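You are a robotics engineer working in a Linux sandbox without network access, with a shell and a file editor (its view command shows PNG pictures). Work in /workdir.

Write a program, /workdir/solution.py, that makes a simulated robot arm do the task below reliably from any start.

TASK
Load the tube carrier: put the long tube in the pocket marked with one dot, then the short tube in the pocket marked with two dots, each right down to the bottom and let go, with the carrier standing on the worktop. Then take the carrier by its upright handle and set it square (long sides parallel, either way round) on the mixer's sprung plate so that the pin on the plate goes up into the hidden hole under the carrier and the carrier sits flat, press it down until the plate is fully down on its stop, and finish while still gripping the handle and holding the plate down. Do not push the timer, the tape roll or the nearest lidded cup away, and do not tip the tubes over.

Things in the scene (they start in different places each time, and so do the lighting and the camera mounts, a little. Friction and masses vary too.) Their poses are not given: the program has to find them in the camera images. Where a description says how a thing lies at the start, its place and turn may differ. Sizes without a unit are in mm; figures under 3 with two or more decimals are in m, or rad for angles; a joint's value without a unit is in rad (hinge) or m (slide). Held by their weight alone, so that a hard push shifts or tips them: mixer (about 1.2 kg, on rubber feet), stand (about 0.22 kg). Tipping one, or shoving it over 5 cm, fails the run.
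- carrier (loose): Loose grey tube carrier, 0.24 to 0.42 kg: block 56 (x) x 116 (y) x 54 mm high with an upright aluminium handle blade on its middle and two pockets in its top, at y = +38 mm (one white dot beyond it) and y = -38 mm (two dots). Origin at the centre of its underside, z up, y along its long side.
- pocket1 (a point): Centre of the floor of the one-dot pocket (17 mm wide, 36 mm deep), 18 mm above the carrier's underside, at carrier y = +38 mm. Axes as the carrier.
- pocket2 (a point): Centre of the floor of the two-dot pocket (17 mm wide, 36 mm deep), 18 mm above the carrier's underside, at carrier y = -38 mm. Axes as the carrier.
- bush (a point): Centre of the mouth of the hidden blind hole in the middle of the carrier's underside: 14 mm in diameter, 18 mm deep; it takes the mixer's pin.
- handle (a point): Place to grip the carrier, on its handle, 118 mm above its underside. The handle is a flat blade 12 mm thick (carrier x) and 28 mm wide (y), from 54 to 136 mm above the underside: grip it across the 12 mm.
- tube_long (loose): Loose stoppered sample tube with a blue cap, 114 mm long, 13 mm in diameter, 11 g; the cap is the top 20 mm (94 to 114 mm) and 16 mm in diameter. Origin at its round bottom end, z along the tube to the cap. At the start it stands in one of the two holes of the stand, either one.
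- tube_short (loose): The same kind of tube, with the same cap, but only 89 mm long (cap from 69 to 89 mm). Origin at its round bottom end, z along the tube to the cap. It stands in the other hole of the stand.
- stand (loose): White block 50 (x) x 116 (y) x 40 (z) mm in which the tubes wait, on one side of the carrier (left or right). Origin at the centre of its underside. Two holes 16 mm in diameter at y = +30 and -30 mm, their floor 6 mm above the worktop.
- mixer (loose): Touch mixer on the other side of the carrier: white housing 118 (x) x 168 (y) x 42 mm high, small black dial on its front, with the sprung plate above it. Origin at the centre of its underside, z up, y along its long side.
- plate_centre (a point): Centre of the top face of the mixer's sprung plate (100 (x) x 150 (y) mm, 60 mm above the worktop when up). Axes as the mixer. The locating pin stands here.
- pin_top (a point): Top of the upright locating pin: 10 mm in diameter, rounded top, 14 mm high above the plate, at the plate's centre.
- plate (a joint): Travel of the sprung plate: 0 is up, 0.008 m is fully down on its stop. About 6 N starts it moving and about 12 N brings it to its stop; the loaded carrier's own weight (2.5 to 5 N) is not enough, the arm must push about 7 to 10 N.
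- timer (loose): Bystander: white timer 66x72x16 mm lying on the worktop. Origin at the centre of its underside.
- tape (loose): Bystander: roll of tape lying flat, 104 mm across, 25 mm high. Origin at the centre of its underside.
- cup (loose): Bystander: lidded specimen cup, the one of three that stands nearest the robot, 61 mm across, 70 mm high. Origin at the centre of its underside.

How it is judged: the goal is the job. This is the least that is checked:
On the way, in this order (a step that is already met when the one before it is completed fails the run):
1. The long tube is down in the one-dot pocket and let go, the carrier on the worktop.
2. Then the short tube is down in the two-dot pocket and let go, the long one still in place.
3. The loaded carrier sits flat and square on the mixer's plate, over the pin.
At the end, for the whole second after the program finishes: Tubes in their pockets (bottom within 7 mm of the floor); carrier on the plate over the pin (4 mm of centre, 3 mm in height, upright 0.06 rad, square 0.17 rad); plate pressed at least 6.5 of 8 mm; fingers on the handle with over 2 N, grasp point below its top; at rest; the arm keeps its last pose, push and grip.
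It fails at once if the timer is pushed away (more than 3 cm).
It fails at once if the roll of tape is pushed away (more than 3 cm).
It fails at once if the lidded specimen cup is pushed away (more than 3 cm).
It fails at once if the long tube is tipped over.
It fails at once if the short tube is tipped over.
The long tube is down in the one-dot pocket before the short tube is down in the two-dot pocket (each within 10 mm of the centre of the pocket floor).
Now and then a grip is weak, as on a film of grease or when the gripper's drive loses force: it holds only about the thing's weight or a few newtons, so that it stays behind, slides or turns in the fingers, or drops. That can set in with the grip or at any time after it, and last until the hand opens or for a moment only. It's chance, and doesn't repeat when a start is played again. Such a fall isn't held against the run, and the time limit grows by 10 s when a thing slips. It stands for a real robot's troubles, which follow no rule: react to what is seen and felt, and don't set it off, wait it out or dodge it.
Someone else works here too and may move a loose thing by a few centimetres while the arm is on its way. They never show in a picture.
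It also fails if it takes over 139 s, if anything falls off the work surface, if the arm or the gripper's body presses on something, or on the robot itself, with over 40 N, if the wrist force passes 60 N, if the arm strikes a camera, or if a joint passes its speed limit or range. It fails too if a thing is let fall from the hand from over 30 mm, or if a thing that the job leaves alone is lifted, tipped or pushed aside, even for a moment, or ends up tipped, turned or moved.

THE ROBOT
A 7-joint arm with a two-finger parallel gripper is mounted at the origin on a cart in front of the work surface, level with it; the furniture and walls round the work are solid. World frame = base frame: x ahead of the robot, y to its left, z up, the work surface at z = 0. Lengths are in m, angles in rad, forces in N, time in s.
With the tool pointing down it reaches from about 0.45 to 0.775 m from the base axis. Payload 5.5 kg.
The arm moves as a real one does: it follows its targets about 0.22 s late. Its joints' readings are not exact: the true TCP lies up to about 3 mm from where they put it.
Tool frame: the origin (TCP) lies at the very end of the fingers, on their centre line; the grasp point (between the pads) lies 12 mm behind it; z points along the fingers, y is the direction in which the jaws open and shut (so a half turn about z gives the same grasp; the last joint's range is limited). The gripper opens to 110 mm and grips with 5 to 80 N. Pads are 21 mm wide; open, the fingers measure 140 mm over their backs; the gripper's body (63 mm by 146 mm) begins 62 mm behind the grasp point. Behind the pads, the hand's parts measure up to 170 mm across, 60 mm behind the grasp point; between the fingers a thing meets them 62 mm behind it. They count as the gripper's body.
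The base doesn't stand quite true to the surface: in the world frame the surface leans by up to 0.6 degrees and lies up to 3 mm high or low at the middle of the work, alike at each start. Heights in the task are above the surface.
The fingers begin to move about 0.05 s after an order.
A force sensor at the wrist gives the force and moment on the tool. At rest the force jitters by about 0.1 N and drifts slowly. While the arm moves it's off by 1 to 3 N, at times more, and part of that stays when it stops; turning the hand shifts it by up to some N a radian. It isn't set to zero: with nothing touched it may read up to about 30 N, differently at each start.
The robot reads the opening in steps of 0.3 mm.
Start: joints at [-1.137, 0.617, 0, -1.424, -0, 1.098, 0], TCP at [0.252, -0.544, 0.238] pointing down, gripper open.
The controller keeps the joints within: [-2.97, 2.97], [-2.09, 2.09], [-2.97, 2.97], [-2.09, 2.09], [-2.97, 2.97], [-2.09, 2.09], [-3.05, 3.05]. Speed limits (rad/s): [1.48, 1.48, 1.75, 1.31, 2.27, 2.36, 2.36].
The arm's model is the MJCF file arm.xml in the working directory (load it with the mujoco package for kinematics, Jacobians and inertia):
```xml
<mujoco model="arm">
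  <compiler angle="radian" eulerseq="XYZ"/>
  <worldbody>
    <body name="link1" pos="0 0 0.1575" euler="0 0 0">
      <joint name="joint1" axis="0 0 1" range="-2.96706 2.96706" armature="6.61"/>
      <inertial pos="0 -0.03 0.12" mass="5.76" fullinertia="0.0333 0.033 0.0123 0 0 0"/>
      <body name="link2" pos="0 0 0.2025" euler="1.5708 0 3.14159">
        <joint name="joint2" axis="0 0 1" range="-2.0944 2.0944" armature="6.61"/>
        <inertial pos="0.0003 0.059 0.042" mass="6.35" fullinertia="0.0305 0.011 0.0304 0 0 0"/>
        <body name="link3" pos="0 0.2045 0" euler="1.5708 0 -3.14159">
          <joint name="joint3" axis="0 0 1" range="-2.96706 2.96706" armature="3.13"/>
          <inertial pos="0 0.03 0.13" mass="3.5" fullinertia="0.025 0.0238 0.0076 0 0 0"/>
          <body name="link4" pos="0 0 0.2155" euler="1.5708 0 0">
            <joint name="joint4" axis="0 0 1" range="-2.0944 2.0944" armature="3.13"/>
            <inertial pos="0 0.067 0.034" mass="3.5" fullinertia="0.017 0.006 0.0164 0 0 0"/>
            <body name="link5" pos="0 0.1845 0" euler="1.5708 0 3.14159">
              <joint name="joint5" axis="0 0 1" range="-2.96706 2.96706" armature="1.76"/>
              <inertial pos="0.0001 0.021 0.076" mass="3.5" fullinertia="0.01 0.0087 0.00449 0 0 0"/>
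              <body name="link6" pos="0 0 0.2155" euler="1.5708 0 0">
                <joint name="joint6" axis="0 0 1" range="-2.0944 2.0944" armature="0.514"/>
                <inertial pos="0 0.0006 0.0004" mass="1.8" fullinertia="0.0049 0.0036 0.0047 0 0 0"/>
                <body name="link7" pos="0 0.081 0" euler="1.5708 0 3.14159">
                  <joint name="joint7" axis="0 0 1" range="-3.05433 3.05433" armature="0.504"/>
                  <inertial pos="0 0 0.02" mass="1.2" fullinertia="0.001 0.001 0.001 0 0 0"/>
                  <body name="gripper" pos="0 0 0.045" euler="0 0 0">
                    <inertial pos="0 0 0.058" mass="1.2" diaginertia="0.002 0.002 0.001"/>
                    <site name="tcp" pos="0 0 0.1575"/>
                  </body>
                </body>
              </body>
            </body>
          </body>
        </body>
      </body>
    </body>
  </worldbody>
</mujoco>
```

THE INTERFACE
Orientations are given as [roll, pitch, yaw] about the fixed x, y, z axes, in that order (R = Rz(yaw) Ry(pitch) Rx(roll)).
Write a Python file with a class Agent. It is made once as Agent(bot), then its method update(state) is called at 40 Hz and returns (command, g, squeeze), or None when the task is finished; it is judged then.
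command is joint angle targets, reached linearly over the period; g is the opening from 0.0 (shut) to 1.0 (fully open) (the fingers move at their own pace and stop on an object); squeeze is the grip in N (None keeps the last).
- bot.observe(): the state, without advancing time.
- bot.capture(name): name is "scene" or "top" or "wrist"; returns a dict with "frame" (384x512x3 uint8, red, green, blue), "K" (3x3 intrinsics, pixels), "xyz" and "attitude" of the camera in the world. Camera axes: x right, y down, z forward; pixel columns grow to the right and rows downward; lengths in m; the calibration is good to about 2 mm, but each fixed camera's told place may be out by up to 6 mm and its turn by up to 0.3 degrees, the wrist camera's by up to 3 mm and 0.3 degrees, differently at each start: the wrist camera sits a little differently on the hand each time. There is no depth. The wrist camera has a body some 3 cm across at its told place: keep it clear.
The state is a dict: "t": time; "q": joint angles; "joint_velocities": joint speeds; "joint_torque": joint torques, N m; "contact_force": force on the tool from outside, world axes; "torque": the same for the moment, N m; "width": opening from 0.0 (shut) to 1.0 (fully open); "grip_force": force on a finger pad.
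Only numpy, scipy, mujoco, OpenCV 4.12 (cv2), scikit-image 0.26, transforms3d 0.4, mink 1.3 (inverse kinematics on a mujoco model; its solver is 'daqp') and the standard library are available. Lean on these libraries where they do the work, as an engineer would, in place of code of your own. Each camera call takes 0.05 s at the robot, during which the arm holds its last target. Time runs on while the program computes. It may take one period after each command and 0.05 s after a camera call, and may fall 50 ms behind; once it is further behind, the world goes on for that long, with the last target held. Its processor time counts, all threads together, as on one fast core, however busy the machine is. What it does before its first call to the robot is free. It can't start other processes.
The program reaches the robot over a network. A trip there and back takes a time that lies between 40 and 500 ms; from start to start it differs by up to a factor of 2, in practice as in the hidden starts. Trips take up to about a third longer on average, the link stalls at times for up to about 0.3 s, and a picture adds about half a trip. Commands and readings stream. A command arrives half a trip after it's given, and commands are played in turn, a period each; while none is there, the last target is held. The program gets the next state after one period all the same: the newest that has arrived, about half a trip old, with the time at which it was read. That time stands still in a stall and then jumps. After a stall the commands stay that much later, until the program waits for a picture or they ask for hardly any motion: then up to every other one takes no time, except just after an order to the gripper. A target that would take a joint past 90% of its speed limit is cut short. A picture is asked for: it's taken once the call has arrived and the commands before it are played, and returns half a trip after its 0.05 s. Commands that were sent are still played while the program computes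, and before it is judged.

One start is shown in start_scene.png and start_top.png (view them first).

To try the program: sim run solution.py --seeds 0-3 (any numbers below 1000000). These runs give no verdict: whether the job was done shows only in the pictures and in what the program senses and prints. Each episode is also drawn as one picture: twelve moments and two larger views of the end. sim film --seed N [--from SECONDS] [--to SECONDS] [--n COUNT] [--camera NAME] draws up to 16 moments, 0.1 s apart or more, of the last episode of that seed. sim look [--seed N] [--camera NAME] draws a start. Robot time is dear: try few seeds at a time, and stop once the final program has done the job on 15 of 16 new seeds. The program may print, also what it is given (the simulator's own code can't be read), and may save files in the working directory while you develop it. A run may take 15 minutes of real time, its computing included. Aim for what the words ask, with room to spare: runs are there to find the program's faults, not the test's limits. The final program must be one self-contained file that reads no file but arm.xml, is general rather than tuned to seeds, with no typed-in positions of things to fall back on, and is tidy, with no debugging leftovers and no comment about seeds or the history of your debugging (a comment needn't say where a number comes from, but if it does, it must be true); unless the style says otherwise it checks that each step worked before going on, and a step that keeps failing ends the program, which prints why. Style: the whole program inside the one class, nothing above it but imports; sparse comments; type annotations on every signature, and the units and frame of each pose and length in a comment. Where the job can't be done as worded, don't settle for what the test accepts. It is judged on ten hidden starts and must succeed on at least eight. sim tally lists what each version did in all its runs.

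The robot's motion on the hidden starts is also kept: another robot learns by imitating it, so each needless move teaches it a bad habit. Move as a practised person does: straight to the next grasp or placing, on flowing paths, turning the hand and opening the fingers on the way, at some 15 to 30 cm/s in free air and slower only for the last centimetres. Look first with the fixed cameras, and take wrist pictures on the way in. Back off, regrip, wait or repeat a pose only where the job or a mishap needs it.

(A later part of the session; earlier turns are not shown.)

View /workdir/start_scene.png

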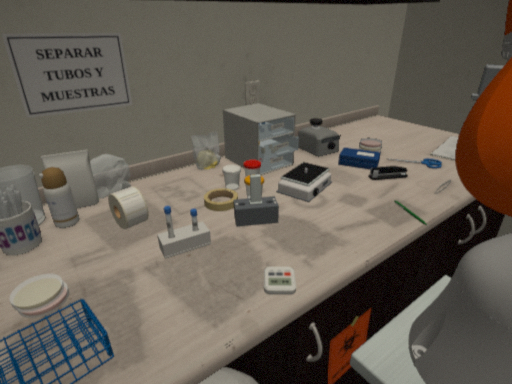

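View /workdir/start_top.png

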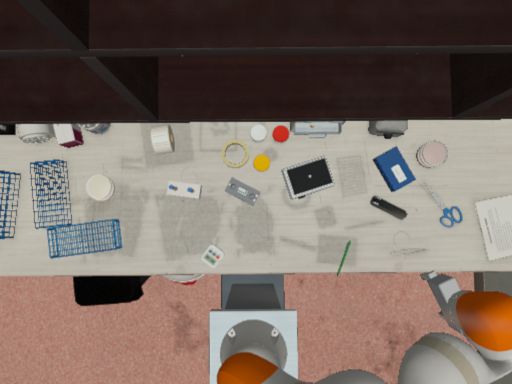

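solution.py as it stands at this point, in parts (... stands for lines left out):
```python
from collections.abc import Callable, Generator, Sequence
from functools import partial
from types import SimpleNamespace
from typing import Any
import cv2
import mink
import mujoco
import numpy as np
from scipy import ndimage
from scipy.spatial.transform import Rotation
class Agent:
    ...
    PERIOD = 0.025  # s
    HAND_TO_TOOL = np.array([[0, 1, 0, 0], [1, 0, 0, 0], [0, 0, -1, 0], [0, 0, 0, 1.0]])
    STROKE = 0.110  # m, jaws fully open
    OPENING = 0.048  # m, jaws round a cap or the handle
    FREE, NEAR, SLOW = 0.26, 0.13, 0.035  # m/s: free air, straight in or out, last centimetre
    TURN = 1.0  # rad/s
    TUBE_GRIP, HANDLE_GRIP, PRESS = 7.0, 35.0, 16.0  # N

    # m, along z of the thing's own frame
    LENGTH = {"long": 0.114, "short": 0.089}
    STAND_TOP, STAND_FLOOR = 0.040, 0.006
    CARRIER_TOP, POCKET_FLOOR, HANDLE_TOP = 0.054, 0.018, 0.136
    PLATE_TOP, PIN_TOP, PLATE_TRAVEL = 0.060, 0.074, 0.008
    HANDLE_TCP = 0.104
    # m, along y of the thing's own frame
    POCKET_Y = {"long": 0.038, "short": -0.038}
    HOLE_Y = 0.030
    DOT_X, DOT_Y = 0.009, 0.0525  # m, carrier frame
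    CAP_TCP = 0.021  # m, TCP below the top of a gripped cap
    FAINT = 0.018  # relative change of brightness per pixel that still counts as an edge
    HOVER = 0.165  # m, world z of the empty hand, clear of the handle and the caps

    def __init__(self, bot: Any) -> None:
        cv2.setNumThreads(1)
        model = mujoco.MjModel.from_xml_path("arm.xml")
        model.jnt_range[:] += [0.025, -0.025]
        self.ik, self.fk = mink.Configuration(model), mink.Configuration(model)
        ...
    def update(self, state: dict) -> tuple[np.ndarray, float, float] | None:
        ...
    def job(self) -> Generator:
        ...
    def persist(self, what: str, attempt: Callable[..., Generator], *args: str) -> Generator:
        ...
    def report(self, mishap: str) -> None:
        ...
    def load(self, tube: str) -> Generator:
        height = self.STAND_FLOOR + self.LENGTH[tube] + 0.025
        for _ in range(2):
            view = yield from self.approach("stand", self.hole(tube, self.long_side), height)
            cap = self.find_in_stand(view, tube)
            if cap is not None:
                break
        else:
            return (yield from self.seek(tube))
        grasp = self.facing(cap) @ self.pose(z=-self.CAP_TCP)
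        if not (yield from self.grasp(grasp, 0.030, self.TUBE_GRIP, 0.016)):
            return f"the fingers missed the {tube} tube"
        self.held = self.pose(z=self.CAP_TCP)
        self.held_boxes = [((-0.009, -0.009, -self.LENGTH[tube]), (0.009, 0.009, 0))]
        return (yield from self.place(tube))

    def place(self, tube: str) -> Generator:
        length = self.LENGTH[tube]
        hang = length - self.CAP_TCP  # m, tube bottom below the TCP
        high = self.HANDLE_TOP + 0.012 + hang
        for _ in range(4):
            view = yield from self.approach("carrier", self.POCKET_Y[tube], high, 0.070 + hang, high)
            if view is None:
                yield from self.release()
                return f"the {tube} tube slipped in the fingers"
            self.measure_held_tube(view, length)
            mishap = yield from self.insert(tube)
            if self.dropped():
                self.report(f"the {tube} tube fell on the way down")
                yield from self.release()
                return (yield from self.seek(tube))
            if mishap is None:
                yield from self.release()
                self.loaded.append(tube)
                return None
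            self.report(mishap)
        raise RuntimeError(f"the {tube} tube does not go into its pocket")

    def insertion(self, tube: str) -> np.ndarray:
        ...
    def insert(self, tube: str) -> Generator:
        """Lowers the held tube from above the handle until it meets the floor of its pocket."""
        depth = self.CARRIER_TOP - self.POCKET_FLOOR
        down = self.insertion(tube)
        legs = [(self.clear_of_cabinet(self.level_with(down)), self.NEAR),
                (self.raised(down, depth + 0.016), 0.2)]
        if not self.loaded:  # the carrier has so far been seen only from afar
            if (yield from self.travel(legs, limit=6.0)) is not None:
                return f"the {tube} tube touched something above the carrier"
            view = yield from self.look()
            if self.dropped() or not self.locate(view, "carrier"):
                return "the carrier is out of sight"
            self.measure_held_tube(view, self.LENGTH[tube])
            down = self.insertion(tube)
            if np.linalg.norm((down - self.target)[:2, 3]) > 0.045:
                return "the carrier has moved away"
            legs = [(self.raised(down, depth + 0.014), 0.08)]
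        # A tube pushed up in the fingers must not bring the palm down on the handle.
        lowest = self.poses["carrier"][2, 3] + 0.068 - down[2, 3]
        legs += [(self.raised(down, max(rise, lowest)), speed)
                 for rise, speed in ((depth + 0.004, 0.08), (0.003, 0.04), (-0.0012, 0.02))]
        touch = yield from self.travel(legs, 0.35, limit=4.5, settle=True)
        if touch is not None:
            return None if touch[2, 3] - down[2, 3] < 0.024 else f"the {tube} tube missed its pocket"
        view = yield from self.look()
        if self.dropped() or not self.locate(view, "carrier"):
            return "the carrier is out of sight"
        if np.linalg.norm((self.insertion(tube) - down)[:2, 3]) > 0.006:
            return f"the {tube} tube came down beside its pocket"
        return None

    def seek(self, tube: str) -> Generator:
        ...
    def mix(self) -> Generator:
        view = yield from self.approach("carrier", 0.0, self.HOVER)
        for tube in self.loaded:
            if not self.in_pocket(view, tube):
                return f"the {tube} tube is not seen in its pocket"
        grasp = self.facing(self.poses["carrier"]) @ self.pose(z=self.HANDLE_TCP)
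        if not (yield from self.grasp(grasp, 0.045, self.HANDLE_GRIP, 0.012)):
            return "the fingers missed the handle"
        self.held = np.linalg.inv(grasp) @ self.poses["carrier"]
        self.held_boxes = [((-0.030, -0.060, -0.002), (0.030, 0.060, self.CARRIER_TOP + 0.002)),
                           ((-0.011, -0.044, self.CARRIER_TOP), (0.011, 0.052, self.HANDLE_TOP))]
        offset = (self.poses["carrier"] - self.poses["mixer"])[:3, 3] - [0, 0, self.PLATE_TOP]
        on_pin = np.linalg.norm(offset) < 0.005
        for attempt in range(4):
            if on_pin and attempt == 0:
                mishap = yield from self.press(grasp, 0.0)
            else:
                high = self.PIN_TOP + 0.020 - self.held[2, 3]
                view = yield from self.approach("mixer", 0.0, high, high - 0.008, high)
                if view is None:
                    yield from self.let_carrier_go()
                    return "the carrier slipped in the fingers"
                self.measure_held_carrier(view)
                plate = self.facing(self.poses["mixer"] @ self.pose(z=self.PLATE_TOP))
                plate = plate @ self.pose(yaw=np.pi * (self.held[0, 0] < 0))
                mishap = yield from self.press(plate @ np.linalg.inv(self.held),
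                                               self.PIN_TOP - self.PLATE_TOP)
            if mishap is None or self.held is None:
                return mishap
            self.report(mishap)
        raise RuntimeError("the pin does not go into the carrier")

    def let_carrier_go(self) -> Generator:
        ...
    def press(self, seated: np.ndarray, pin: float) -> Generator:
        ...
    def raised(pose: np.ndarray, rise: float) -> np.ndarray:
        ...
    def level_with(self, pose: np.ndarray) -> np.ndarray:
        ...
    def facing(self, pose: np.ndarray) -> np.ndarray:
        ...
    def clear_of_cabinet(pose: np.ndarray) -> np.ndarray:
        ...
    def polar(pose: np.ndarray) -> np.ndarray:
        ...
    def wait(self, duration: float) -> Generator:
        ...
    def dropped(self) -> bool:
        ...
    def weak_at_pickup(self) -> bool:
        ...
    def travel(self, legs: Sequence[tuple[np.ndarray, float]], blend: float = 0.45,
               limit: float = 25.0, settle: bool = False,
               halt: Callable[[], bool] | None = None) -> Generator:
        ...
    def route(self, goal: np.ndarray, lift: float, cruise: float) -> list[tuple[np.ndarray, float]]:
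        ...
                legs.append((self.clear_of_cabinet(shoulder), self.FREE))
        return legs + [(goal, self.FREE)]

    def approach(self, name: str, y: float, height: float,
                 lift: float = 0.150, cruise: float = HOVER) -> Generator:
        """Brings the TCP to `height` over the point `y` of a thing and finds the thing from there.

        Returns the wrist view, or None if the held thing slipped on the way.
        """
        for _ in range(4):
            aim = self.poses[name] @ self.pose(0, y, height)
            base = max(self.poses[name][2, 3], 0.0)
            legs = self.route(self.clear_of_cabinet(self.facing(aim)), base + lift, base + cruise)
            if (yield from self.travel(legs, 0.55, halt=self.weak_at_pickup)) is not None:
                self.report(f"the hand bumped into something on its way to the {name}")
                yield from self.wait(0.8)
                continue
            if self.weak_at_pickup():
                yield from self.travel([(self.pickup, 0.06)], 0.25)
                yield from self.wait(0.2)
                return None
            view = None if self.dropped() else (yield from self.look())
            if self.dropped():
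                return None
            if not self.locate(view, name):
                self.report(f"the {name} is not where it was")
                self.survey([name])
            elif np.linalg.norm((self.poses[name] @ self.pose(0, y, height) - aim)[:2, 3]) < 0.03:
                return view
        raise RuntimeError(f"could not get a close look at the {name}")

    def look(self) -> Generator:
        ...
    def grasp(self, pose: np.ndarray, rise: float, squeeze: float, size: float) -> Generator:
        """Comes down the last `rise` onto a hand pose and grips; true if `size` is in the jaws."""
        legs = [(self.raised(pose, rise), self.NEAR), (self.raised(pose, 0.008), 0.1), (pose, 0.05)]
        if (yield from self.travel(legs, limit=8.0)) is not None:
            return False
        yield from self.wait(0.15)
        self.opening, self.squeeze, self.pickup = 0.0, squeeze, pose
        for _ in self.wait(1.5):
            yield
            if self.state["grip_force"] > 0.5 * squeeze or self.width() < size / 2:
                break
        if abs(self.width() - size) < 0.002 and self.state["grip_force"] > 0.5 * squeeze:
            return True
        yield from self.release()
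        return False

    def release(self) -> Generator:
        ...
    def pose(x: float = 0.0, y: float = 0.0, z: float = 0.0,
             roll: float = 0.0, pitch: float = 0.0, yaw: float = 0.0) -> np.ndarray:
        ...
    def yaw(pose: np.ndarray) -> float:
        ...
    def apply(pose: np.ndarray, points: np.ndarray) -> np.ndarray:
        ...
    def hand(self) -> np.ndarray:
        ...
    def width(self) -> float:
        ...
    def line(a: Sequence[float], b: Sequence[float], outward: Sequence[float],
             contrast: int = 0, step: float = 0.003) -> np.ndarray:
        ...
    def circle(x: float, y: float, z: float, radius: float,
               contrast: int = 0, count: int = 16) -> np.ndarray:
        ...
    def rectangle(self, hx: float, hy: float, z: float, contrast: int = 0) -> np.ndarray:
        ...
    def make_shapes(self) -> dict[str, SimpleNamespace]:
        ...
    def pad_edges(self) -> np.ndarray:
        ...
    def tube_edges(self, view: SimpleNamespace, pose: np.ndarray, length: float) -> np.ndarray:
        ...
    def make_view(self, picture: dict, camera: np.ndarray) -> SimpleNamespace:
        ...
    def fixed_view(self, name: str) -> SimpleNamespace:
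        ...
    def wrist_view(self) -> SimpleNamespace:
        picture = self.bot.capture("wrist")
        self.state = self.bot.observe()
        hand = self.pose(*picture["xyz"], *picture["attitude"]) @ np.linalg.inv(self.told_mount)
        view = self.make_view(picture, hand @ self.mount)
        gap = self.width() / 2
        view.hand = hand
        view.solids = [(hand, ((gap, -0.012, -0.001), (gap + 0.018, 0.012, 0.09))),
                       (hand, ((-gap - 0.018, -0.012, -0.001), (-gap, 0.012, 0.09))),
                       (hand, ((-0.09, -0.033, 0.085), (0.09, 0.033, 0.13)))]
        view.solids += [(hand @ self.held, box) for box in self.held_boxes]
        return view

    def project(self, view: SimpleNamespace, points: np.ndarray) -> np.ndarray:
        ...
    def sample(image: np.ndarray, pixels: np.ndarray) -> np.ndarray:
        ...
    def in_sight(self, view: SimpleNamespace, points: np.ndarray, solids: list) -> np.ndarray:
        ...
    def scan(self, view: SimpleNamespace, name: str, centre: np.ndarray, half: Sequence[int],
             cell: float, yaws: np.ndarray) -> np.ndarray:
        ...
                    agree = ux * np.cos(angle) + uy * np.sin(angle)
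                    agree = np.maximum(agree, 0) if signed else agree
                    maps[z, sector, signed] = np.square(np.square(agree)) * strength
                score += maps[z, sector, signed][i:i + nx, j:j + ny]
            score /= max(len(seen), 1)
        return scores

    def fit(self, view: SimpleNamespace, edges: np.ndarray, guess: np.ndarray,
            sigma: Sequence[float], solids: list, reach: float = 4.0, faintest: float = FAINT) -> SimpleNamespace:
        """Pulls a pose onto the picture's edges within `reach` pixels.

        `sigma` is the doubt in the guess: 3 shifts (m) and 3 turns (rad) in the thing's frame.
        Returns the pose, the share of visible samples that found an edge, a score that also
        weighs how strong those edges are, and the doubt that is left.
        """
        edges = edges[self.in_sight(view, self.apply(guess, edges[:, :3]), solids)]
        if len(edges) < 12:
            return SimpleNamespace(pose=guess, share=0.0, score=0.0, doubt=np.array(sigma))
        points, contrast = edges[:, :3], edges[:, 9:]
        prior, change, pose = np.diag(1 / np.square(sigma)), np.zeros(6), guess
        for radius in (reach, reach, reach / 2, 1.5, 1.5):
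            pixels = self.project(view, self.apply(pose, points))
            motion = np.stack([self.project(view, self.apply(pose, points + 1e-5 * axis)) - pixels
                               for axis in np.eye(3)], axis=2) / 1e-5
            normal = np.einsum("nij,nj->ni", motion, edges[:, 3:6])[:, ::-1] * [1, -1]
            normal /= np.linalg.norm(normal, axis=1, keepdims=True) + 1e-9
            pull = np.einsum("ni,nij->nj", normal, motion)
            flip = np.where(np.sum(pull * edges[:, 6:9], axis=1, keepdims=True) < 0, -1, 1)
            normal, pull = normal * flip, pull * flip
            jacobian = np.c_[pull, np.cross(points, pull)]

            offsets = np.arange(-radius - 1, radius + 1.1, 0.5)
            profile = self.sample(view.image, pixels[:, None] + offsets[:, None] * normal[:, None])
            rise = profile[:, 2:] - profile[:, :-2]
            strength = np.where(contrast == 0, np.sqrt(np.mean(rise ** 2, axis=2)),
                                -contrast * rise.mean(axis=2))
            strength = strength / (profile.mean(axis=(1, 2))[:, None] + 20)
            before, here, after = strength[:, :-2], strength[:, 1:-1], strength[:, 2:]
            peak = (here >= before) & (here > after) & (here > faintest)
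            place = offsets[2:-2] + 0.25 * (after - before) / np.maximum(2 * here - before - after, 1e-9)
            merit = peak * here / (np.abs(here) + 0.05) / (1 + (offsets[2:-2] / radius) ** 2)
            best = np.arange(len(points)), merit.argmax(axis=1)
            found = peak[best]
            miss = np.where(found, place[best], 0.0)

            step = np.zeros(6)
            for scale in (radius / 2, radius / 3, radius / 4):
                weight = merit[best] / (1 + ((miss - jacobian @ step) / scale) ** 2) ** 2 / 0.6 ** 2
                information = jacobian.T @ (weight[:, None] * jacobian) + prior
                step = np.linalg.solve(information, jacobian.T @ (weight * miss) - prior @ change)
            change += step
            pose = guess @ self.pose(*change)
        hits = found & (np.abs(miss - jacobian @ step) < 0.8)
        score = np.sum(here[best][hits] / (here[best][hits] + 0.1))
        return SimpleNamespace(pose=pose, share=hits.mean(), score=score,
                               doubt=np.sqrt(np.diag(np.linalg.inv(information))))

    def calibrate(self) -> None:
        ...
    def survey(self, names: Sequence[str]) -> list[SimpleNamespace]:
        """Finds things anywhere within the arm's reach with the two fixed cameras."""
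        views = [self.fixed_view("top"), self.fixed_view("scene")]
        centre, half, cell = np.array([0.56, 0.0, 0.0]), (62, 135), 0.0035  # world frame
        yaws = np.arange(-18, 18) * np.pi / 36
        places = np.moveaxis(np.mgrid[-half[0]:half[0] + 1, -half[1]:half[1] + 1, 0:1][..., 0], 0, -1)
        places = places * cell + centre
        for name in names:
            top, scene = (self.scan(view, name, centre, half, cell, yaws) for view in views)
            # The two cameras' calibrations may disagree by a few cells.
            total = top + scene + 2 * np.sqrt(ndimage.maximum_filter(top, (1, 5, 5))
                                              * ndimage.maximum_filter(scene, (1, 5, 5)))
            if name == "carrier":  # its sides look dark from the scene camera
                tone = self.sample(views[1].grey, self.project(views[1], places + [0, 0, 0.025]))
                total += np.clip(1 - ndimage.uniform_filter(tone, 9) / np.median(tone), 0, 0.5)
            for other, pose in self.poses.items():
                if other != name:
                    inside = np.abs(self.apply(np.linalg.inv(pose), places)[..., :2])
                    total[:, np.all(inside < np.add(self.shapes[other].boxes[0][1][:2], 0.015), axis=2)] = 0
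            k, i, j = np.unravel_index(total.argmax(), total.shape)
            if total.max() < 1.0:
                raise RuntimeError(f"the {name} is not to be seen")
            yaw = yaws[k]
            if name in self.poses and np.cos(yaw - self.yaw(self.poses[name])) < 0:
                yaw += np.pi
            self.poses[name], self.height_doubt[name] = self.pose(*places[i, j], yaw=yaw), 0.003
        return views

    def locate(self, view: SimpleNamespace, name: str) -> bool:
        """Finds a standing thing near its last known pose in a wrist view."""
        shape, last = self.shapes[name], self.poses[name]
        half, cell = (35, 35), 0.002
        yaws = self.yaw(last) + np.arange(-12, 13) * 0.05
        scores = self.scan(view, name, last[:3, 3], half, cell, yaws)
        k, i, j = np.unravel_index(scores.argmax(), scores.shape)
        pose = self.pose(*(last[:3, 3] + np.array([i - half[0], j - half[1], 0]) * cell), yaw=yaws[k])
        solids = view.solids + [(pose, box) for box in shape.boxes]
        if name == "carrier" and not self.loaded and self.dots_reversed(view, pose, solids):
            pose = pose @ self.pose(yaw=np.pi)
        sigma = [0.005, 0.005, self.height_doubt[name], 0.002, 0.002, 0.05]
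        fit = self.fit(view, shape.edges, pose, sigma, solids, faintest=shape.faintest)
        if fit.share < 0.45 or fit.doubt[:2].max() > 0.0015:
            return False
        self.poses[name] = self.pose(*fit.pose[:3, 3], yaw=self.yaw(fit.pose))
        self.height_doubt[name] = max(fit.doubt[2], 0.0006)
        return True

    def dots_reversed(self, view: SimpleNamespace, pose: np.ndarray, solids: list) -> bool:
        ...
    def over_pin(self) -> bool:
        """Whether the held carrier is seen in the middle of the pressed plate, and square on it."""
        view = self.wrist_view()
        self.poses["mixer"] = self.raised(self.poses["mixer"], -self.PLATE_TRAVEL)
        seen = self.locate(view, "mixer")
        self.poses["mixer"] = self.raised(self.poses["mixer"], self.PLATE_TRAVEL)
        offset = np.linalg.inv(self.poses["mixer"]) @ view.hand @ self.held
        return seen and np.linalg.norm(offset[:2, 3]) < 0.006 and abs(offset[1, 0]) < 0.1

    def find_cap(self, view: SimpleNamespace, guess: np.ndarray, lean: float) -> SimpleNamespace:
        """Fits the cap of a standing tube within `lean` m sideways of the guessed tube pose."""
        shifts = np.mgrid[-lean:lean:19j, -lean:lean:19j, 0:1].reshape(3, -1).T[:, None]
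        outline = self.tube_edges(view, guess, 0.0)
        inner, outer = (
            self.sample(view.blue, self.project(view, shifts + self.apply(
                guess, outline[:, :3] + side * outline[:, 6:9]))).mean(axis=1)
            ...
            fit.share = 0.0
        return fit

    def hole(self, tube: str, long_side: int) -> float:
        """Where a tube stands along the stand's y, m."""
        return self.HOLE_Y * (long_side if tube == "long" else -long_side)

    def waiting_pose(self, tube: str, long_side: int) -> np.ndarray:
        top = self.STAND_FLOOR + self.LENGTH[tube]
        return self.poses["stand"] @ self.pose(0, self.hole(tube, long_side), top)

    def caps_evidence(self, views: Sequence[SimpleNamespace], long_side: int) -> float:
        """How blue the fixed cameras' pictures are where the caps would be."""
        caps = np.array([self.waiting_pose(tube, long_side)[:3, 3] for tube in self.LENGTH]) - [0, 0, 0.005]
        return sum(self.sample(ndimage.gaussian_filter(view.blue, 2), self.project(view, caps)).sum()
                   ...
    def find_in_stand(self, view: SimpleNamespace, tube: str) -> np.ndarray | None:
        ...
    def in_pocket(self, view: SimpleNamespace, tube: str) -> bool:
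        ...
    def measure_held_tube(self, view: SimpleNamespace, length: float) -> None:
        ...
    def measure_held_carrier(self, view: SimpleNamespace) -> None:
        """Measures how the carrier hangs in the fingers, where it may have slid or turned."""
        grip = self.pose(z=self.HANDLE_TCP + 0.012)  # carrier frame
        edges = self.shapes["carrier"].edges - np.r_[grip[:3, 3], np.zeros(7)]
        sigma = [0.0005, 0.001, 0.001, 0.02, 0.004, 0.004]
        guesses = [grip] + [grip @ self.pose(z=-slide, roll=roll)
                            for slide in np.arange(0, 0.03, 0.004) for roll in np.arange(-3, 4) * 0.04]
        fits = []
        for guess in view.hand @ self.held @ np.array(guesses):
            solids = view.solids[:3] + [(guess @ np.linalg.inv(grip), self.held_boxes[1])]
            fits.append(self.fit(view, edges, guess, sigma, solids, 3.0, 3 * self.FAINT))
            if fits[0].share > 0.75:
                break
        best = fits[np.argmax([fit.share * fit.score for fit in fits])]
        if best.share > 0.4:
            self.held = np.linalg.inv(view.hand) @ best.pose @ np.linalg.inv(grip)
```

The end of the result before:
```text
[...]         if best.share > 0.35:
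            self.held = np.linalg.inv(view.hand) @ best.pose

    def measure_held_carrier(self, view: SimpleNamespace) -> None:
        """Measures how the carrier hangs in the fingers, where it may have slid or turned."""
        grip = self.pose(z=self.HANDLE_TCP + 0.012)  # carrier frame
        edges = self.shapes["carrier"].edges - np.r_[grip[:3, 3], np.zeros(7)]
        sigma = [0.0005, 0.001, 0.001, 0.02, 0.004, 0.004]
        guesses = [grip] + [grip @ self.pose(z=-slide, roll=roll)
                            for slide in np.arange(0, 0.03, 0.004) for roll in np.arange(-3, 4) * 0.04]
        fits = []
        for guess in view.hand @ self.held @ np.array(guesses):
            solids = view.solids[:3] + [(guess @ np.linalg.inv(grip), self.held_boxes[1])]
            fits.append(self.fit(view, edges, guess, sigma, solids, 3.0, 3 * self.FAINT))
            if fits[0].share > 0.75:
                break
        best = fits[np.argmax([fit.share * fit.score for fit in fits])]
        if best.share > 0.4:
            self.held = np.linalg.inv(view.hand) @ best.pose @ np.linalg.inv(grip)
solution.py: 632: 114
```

```bash
cd /workdir; python - <<'E'
s=open('solution.py').read()
def rep(a,b):
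    global s
    assert s.count(a)==1,a
    s=s.replace(a,b)
rep('''guess: np.ndarray,
            sigma: Sequence[float], solids: list, reach: float = 4.0, faintest: float = FAINT) -> SimpleNamespace:''','''guess: np.ndarray, sigma: Sequence[float],
            solids: list, reach: float = 4.0, faintest: float = FAINT) -> SimpleNamespace:''')
rep("    HANDLE_TCP = 0.104\n","    HANDLE_TCP = 0.104  # TCP on the gripped handle\n")
rep("# m, world z of the empty hand,","# m, empty TCP above the worktop,")
rep("self.LENGTH[tube] + 0.025\n","self.LENGTH[tube] + 0.025  # m, TCP above the worktop\n")
rep("+ 0.012 + hang\n","+ 0.012 + hang  # m, TCP above the worktop\n")
rep("+ 0.020 - self.held[2, 3]\n","+ 0.020 - self.held[2, 3]  # m, TCP above the worktop\n")
rep("self.CARRIER_TOP - self.POCKET_FLOOR\n","self.CARRIER_TOP - self.POCKET_FLOOR  # m; rises below are above `down`\n")
rep("- [0, 0, self.PLATE_TOP]\n","- [0, 0, self.PLATE_TOP]  # m, world\n")
rep('''        Returns the wrist view, or None if the held thing slipped on the way.''','''        `y` and `height` are m in the thing's frame; `lift` and `cruise` are TCP heights above its
        base, as in `route`. Returns the wrist view, or None if the held thing slipped on the way.''')
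rep('''"""Comes down the last `rise` onto a hand pose and grips; true if `size` is in the jaws."""''','''"""Comes straight down the last `rise` m to a hand pose; true if the jaws then hold `size` m."""''')
rep('''        view.hand = hand
''','''        view.hand = hand
        # The two fingers and the palm, m in the hand frame.
''')
rep("0.0035  # world frame","0.0035  # m, world; cells; m")
rep("half, cell = (35, 35), 0.002\n","half, cell = (35, 35), 0.002  # cells; m\n")
rep("view.hand @ self.held\n        return seen","view.hand @ self.held  # carrier, mixer frame\n        return seen")
rep("0.012)  # carrier frame","0.012)  # grasp point, carrier frame")
rep('''    def waiting_pose(self, tube: str, long_side: int) -> np.ndarray:
''','''    def waiting_pose(self, tube: str, long_side: int) -> np.ndarray:
        """Pose of a tube that stands upright in its hole."""
''')
open('solution.py','w').write(s)
E
sim run solution.py --seeds 100-107
```

```text
seed 100: ran (41.23 s, 0.79 s of it while the program computed)
  peaks (forces smoothed over 0.04 s; joint_speed as a share of its limit): {'wrist_N': 18.51, 'joint_speed': 0.52}
  printed:
    Done: the loaded carrier holds the plate down.
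seed 101: ran (38.03 s, 0.67 s of it while the program computed)
  peaks (forces smoothed over 0.04 s; joint_speed as a share of its limit): {'wrist_N': 15.5, 'joint_speed': 0.58}
  printed:
    Done: the loaded carrier holds the plate down.
seed 102: ran (36.79 s, 0.82 s of it while the program computed)
  peaks (forces smoothed over 0.04 s; joint_speed as a share of its limit): {'wrist_N': 16.03, 'joint_speed': 0.5}; upsets: ['carrier was moved 26 mm at 4.2 s']
  printed:
    Done: the loaded carrier holds the plate down.
seed 103: ran (40.21 s, 0.78 s of it while the program computed)
  peaks (forces smoothed over 0.04 s; joint_speed as a share of its limit): {'wrist_N': 20.08, 'joint_speed': 0.47}; upsets: ['carrier was moved 18 mm at 5.6 s']
  printed:
    Done: the loaded carrier holds the plate down.
seed 104: ran (37.17 s, 0.87 s of it while the program computed)
  peaks (forces smoothed over 0.04 s; joint_speed as a share of its limit): {'wrist_N': 18.72, 'joint_speed': 0.58}
  printed:
    Done: the loaded carrier holds the plate down.
seed 105: ran (44.16 s, 1.04 s of it while the program computed)
  peaks (forces smoothed over 0.04 s; joint_speed as a share of its limit): {'wrist_N': 18.36, 'joint_speed': 0.31}; upsets: ['carrier was moved 29 mm at 6.0 s']
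  printed:
    Done: the loaded carrier holds the plate down.
seed 106: ran (39.41 s, 0.82 s of it while the program computed)
  peaks (forces smoothed over 0.04 s; joint_speed as a share of its limit): {'wrist_N': 16.81, 'joint_speed': 0.56}
  printed:
    Done: the loaded carrier holds the plate down.
seed 107: ran (37.7 s, 0.84 s of it while the program computed)
  peaks (forces smoothed over 0.04 s; joint_speed as a share of its limit): {'wrist_N': 21.04, 'joint_speed': 0.59}
  printed:
    Done: the loaded carrier holds the plate down.
seed 100 drawn, picture: /workdir/pics/film_46_100.png
seed 101 drawn, picture: /workdir/pics/film_46_101.png
seed 102 drawn, picture: /workdir/pics/film_46_102.png
seed 103 drawn, picture: /workdir/pics/film_46_103.png
seed 104 drawn, picture: /workdir/pics/film_46_104.png
seed 105 drawn, picture: /workdir/pics/film_46_105.png
seed 106 drawn, picture: /workdir/pics/film_46_106.png
seed 107 drawn, picture: /workdir/pics/film_46_107.png
8 run
```

```bash
cd /workdir; sim run solution.py --seeds 108-115 | grep -v drawn; python - <<'E'
import cv2,glob,numpy as np
for n,R in enumerate((range(100,108),range(108,116))):
    L=[]
    for s in R:
        im=cv2.imread(sorted(glob.glob(f'pics/film_*_{s}.png'))[-1])
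        t=np.hstack([cv2.resize(im[0:225,0:300],(400,300))[:,50:350],cv2.resize(im[450:675,900:1200],(400,300))[:,50:350],cv2.resize(im[675:1125,100:550],(300,300))]); cv2.putText(t,str(s),(5,290),0,.7,(0,255,0),2); L.append(t)
    cv2.imwrite(f'pics/end{n}.png',np.vstack([np.hstack(L[i:i+2]) for i in range(0,8,2)]))
E
```

View /workdir/pics/end0.png

View /workdir/pics/end1.png

```text
seed 108: ran (37.73 s, 0.75 s of it while the program computed)
  peaks (forces smoothed over 0.04 s; joint_speed as a share of its limit): {'wrist_N': 23.44, 'joint_speed': 0.41}; upsets: ['carrier was moved 27 mm at 5.4 s']
  printed:
    Done: the loaded carrier holds the plate down.
seed 109: ran (34.28 s, 0.81 s of it while the program computed)
  peaks (forces smoothed over 0.04 s; joint_speed as a share of its limit): {'wrist_N': 15.13, 'joint_speed': 0.62}
  printed:
    Done: the loaded carrier holds the plate down.
seed 110: ran (39.49 s, 0.99 s of it while the program computed)
  peaks (forces smoothed over 0.04 s; joint_speed as a share of its limit): {'wrist_N': 19.19, 'joint_speed': 0.37}
  printed:
    Done: the loaded carrier holds the plate down.
seed 111: ran (40.74 s, 1.07 s of it while the program computed)
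  peaks (forces smoothed over 0.04 s; joint_speed as a share of its limit): {'wrist_N': 18.02, 'joint_speed': 0.33}
  printed:
    24.5 s: the short tube missed its pocket.
    Done: the loaded carrier holds the plate down.
seed 112: ran (50.5 s, 0.89 s of it while the program computed)
  peaks (forces smoothed over 0.04 s; joint_speed as a share of its limit): {'wrist_N': 15.19, 'joint_speed': 0.57}
  printed:
    11.2 s: the long tube slipped in the fingers.
    Done: the loaded carrier holds the plate down.
seed 113: ran (37.84 s, 0.81 s of it while the program computed)
  peaks (forces smoothed over 0.04 s; joint_speed as a share of its limit): {'wrist_N': 15.94, 'joint_speed': 0.55}
  printed:
    Done: the loaded carrier holds the plate down.
seed 114: ran (38.18 s, 0.98 s of it while the program computed)
  peaks (forces smoothed over 0.04 s; joint_speed as a share of its limit): {'wrist_N': 17.23, 'joint_speed': 0.42}
  printed:
    7.0 s: the long tube slipped in the fingers.
    Done: the loaded carrier holds the plate down.
seed 115: ran (41.13 s, 0.89 s of it while the program computed)
  peaks (forces smoothed over 0.04 s; joint_speed as a share of its limit): {'wrist_N': 14.52, 'joint_speed': 0.51}
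  printed:
    Done: the loaded carrier holds the plate down.
8 run
```

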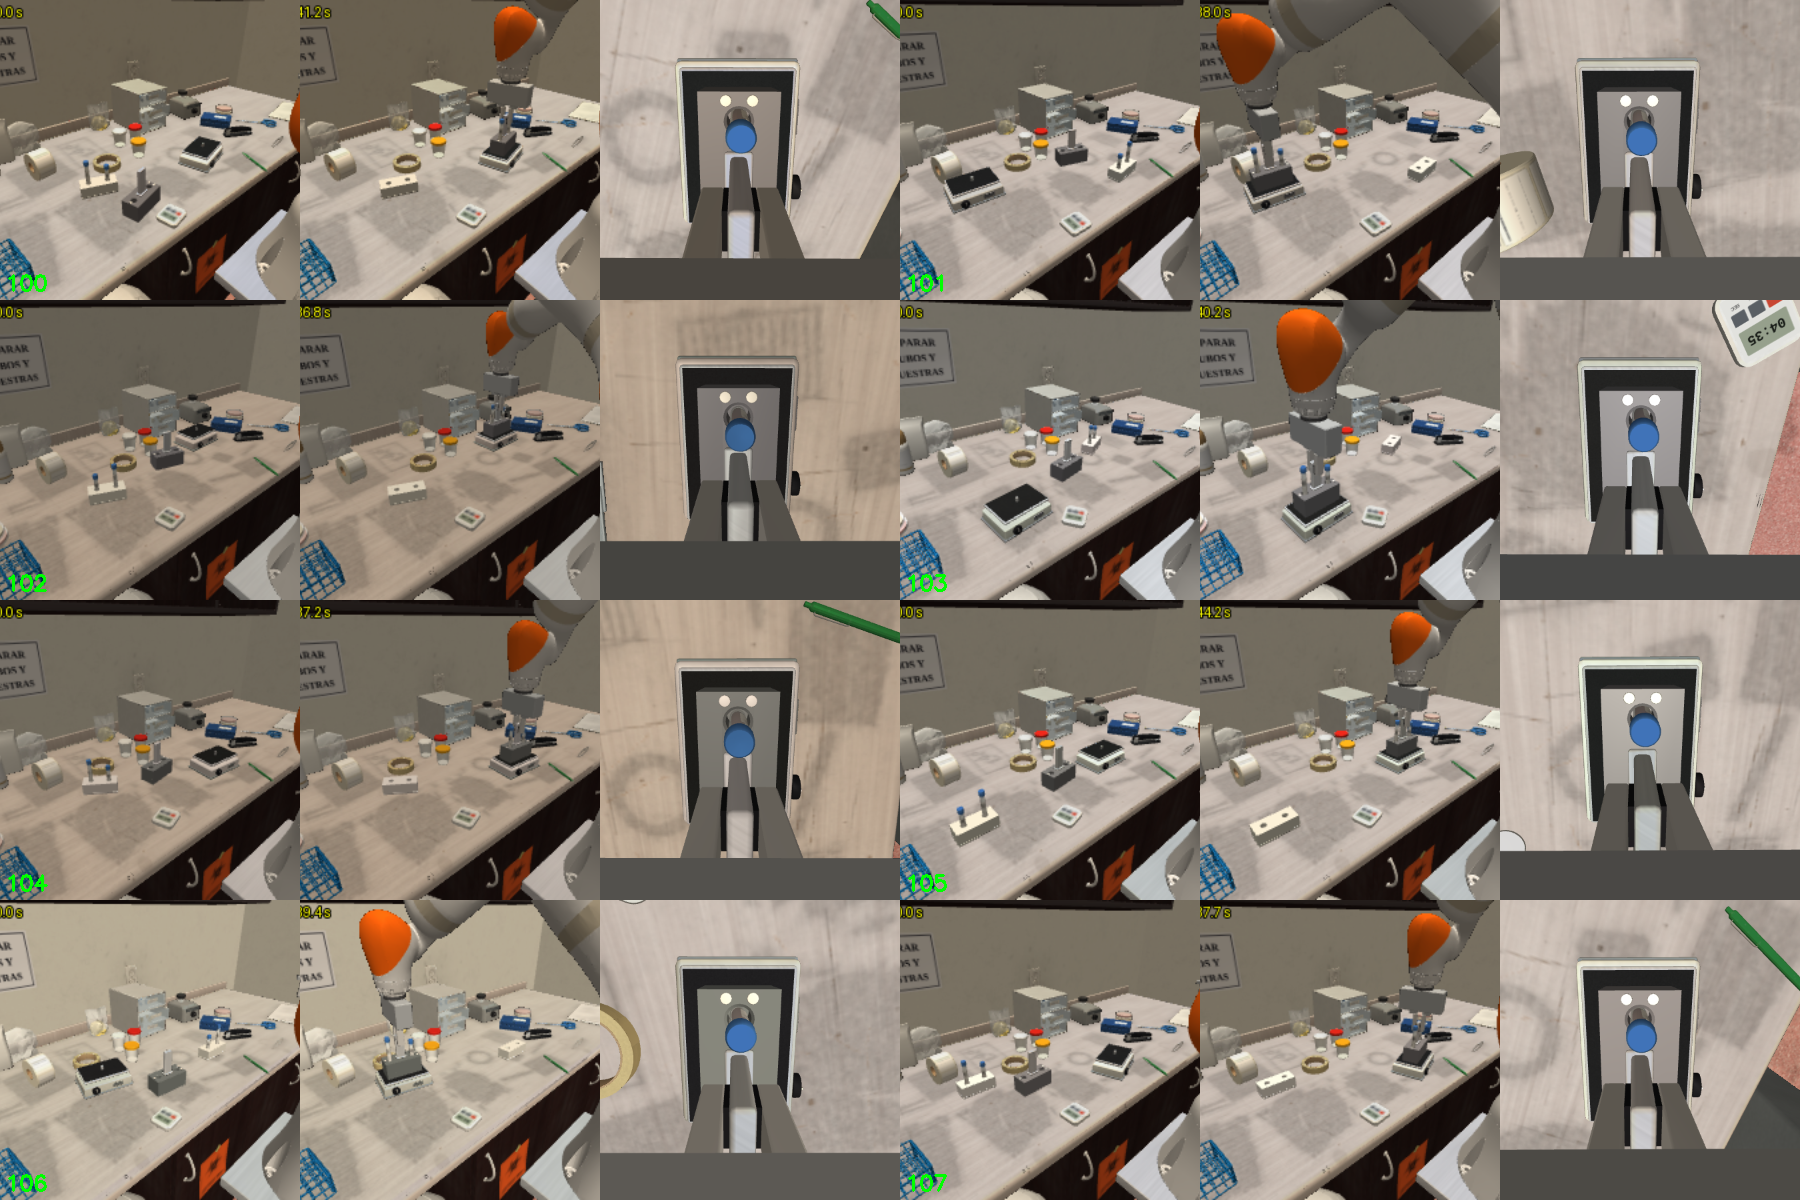

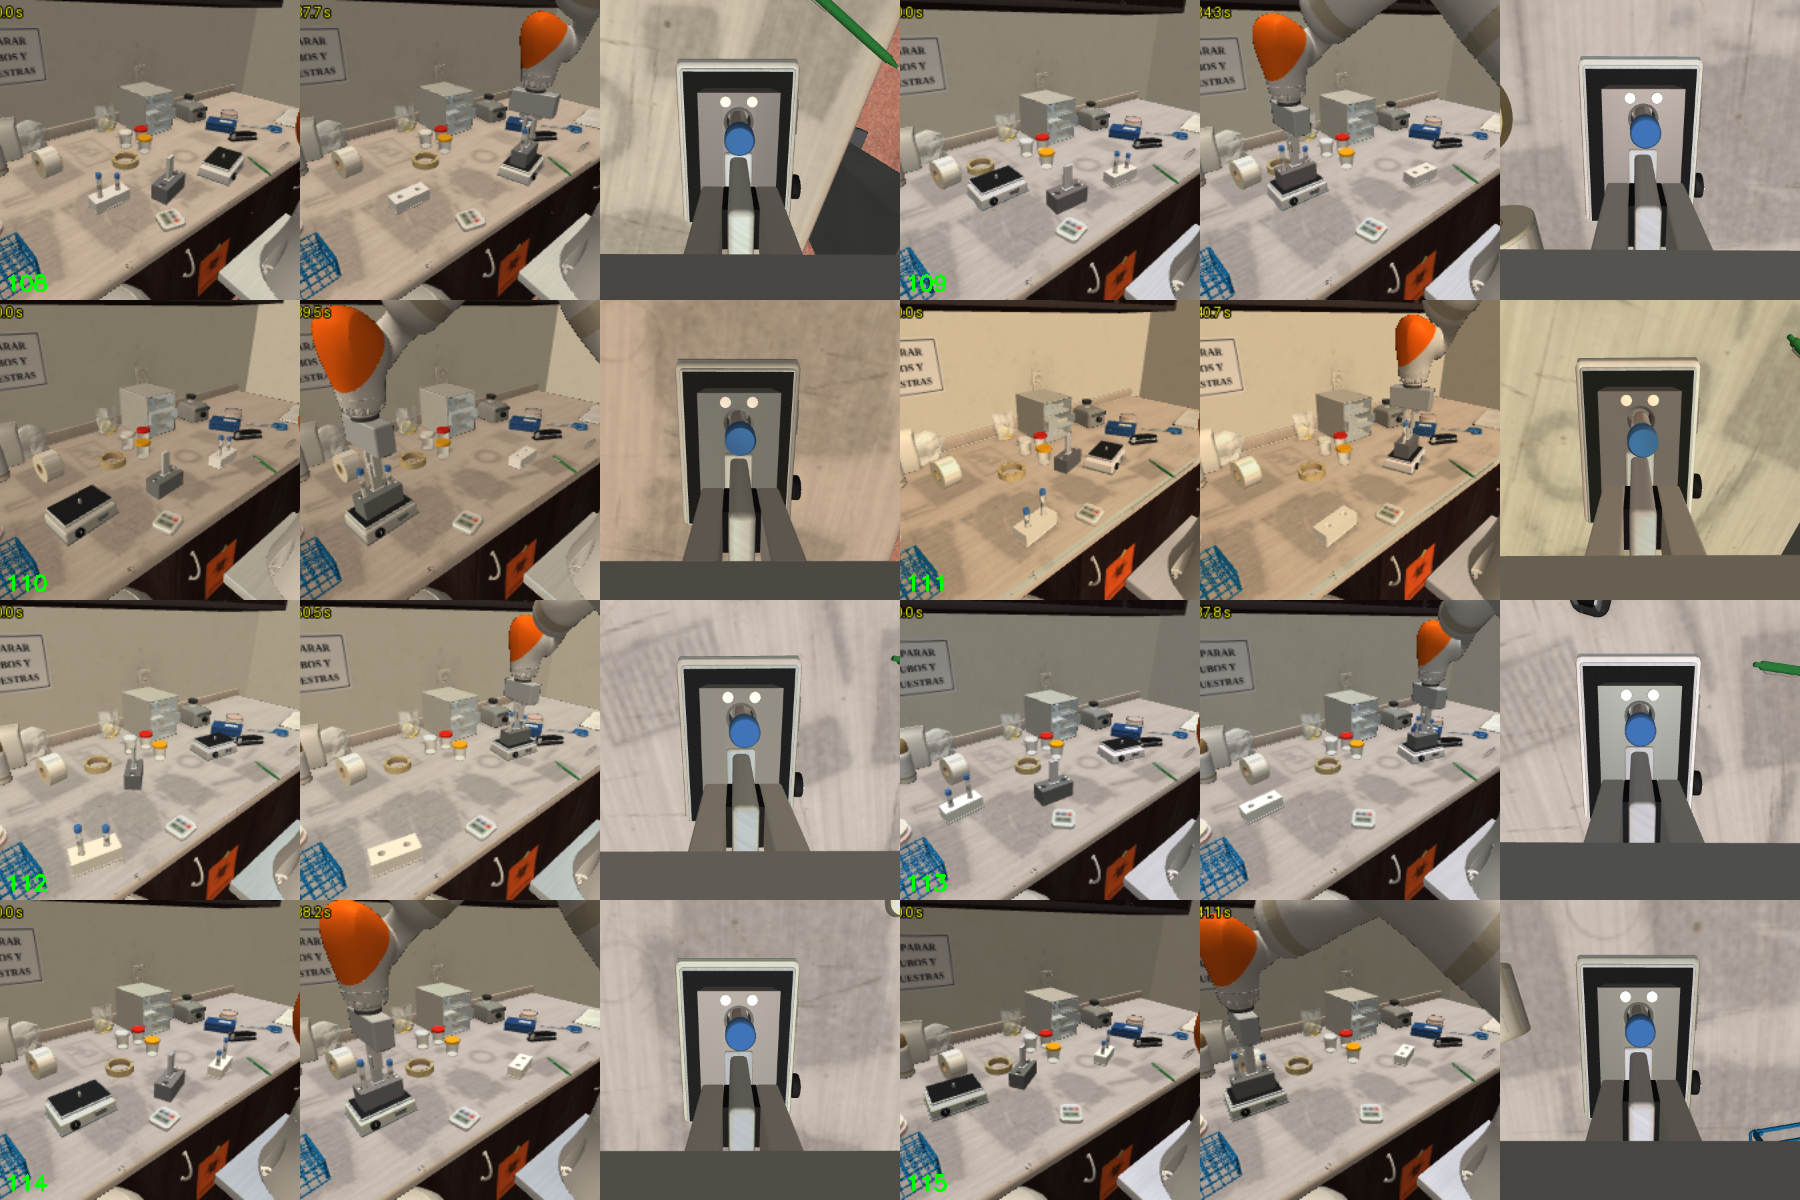

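```bash
cd /workdir; sim film --seed 111 --from 21.5 --to 29 --n 16 --camera wrist; sim film --seed 112 --from 9 --to 14 --n 12 --camera scene
```

```text
picture: /workdir/pics/part_2_111.png
picture: /workdir/pics/part_3_112.png
```

View /workdir/pics/part_2_111.png

View /workdir/pics/part_3_112.png

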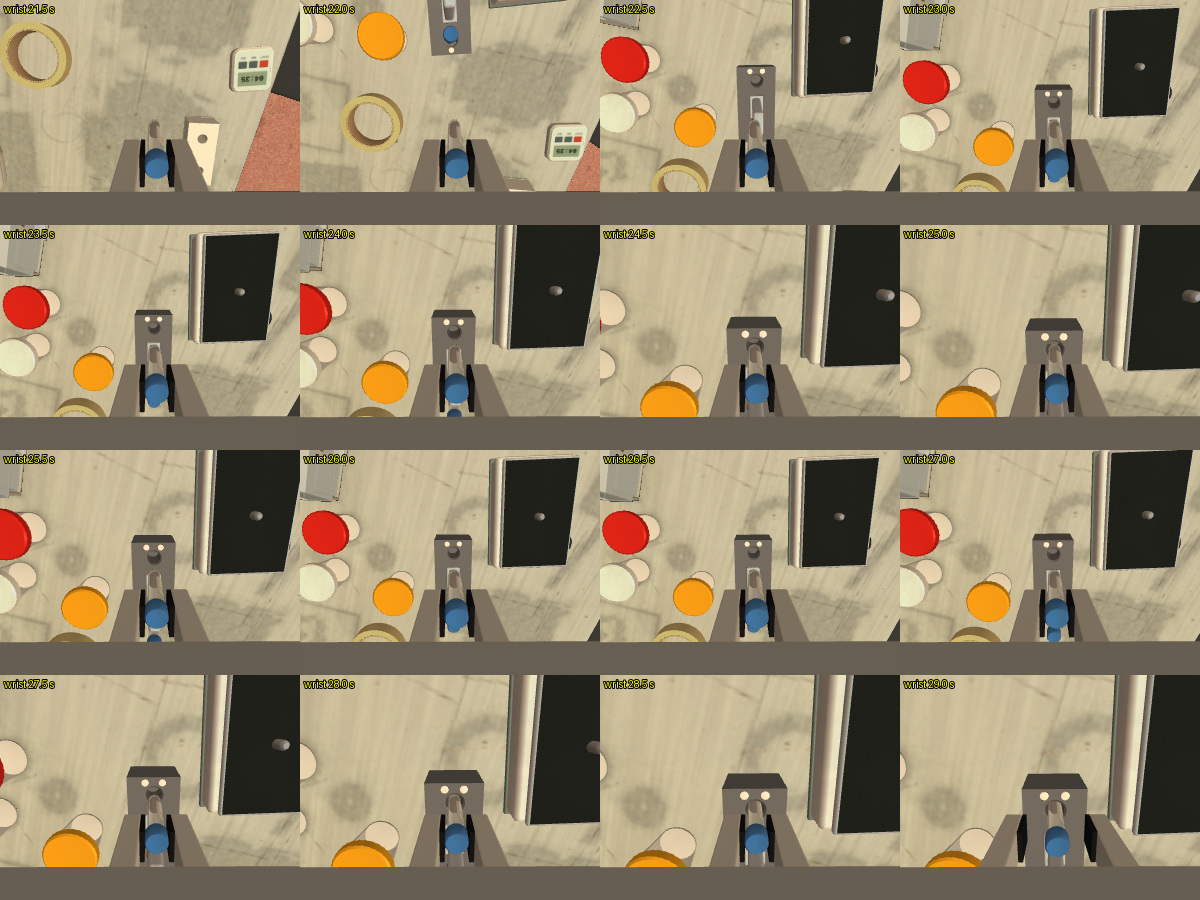

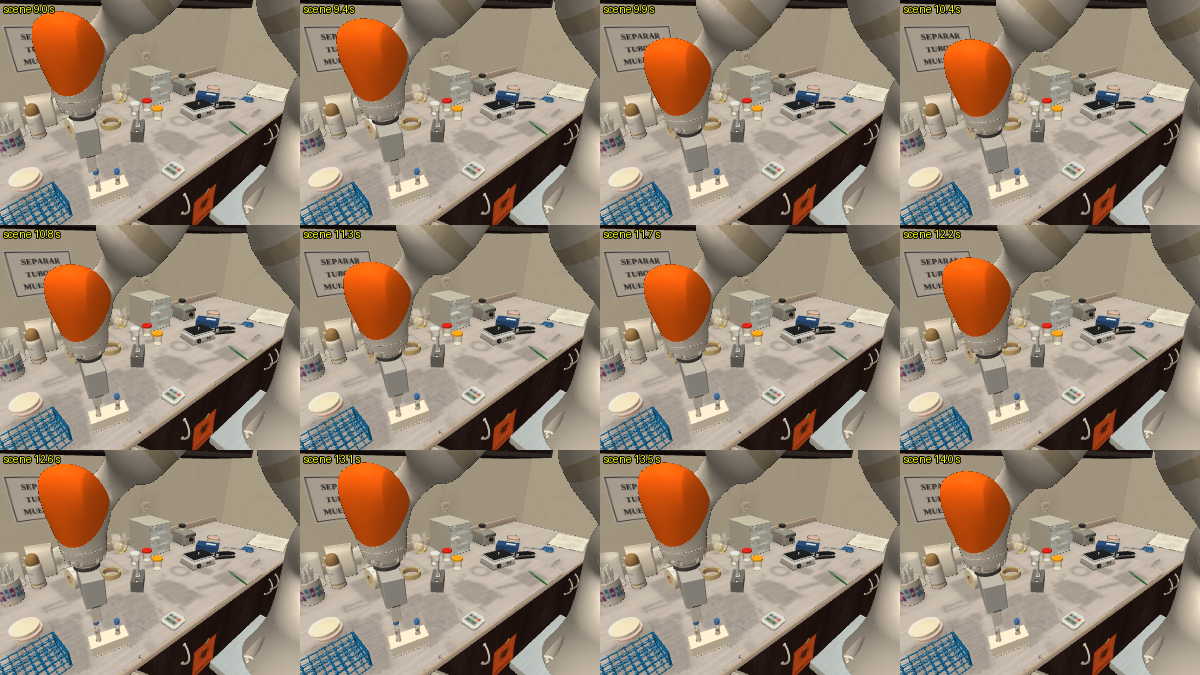

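```bash
cd /workdir; sim tally | tail -15; grep -n "print(\|seed\|note" solution.py; wc -l solution.py
```

```text
version 1, dev/grab.py: 2 runs, on seeds 0-1; peak wrist force 0 N, highest fall 0 mm, largest shift of a thing to be left alone 0 mm
version 2, dev/grab.py: 12 runs, on seeds 2-13; peak wrist force 0 N, highest fall 0 mm, largest shift of a thing to be left alone 0 mm
version 3, dev/probe.py: 1 runs, on seeds 0; peak wrist force 18 N, highest fall 0 mm, largest shift of a thing to be left alone 84 mm
version 4, dev/wrap.py: 13 runs, on seeds 0-10; peak wrist force 34 N, highest fall 0 mm, largest shift of a thing to be left alone 0 mm
version 5, dev/wrap.py: 6 runs, on seeds 8,11-15; peak wrist force 21 N, highest fall 1 mm, largest shift of a thing to be left alone 0 mm
version 6, dev/inj.py: 1 runs, on seeds 16; peak wrist force 60 N, highest fall 0 mm, largest shift of a thing to be left alone 0 mm
version 7, dev/inj.py: 3 runs, on seeds 17-19; peak wrist force 25 N, highest fall 108 mm, largest shift of a thing to be left alone 0 mm
version 8, solution.py as it stands: 16 runs, on seeds 100-115; peak wrist force 23 N, highest fall 0 mm, largest shift of a thing to be left alone 0 mm
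77:            print("Done: the loaded carrier holds the plate down.")
80:            print(f"Giving up: {reason}.")
108:        print(f"{self.state['t']:.1f} s: {mishap}.")
224:        """Opens the hand and notes where the carrier should now stand: below where it was last held."""
835 solution.py
```

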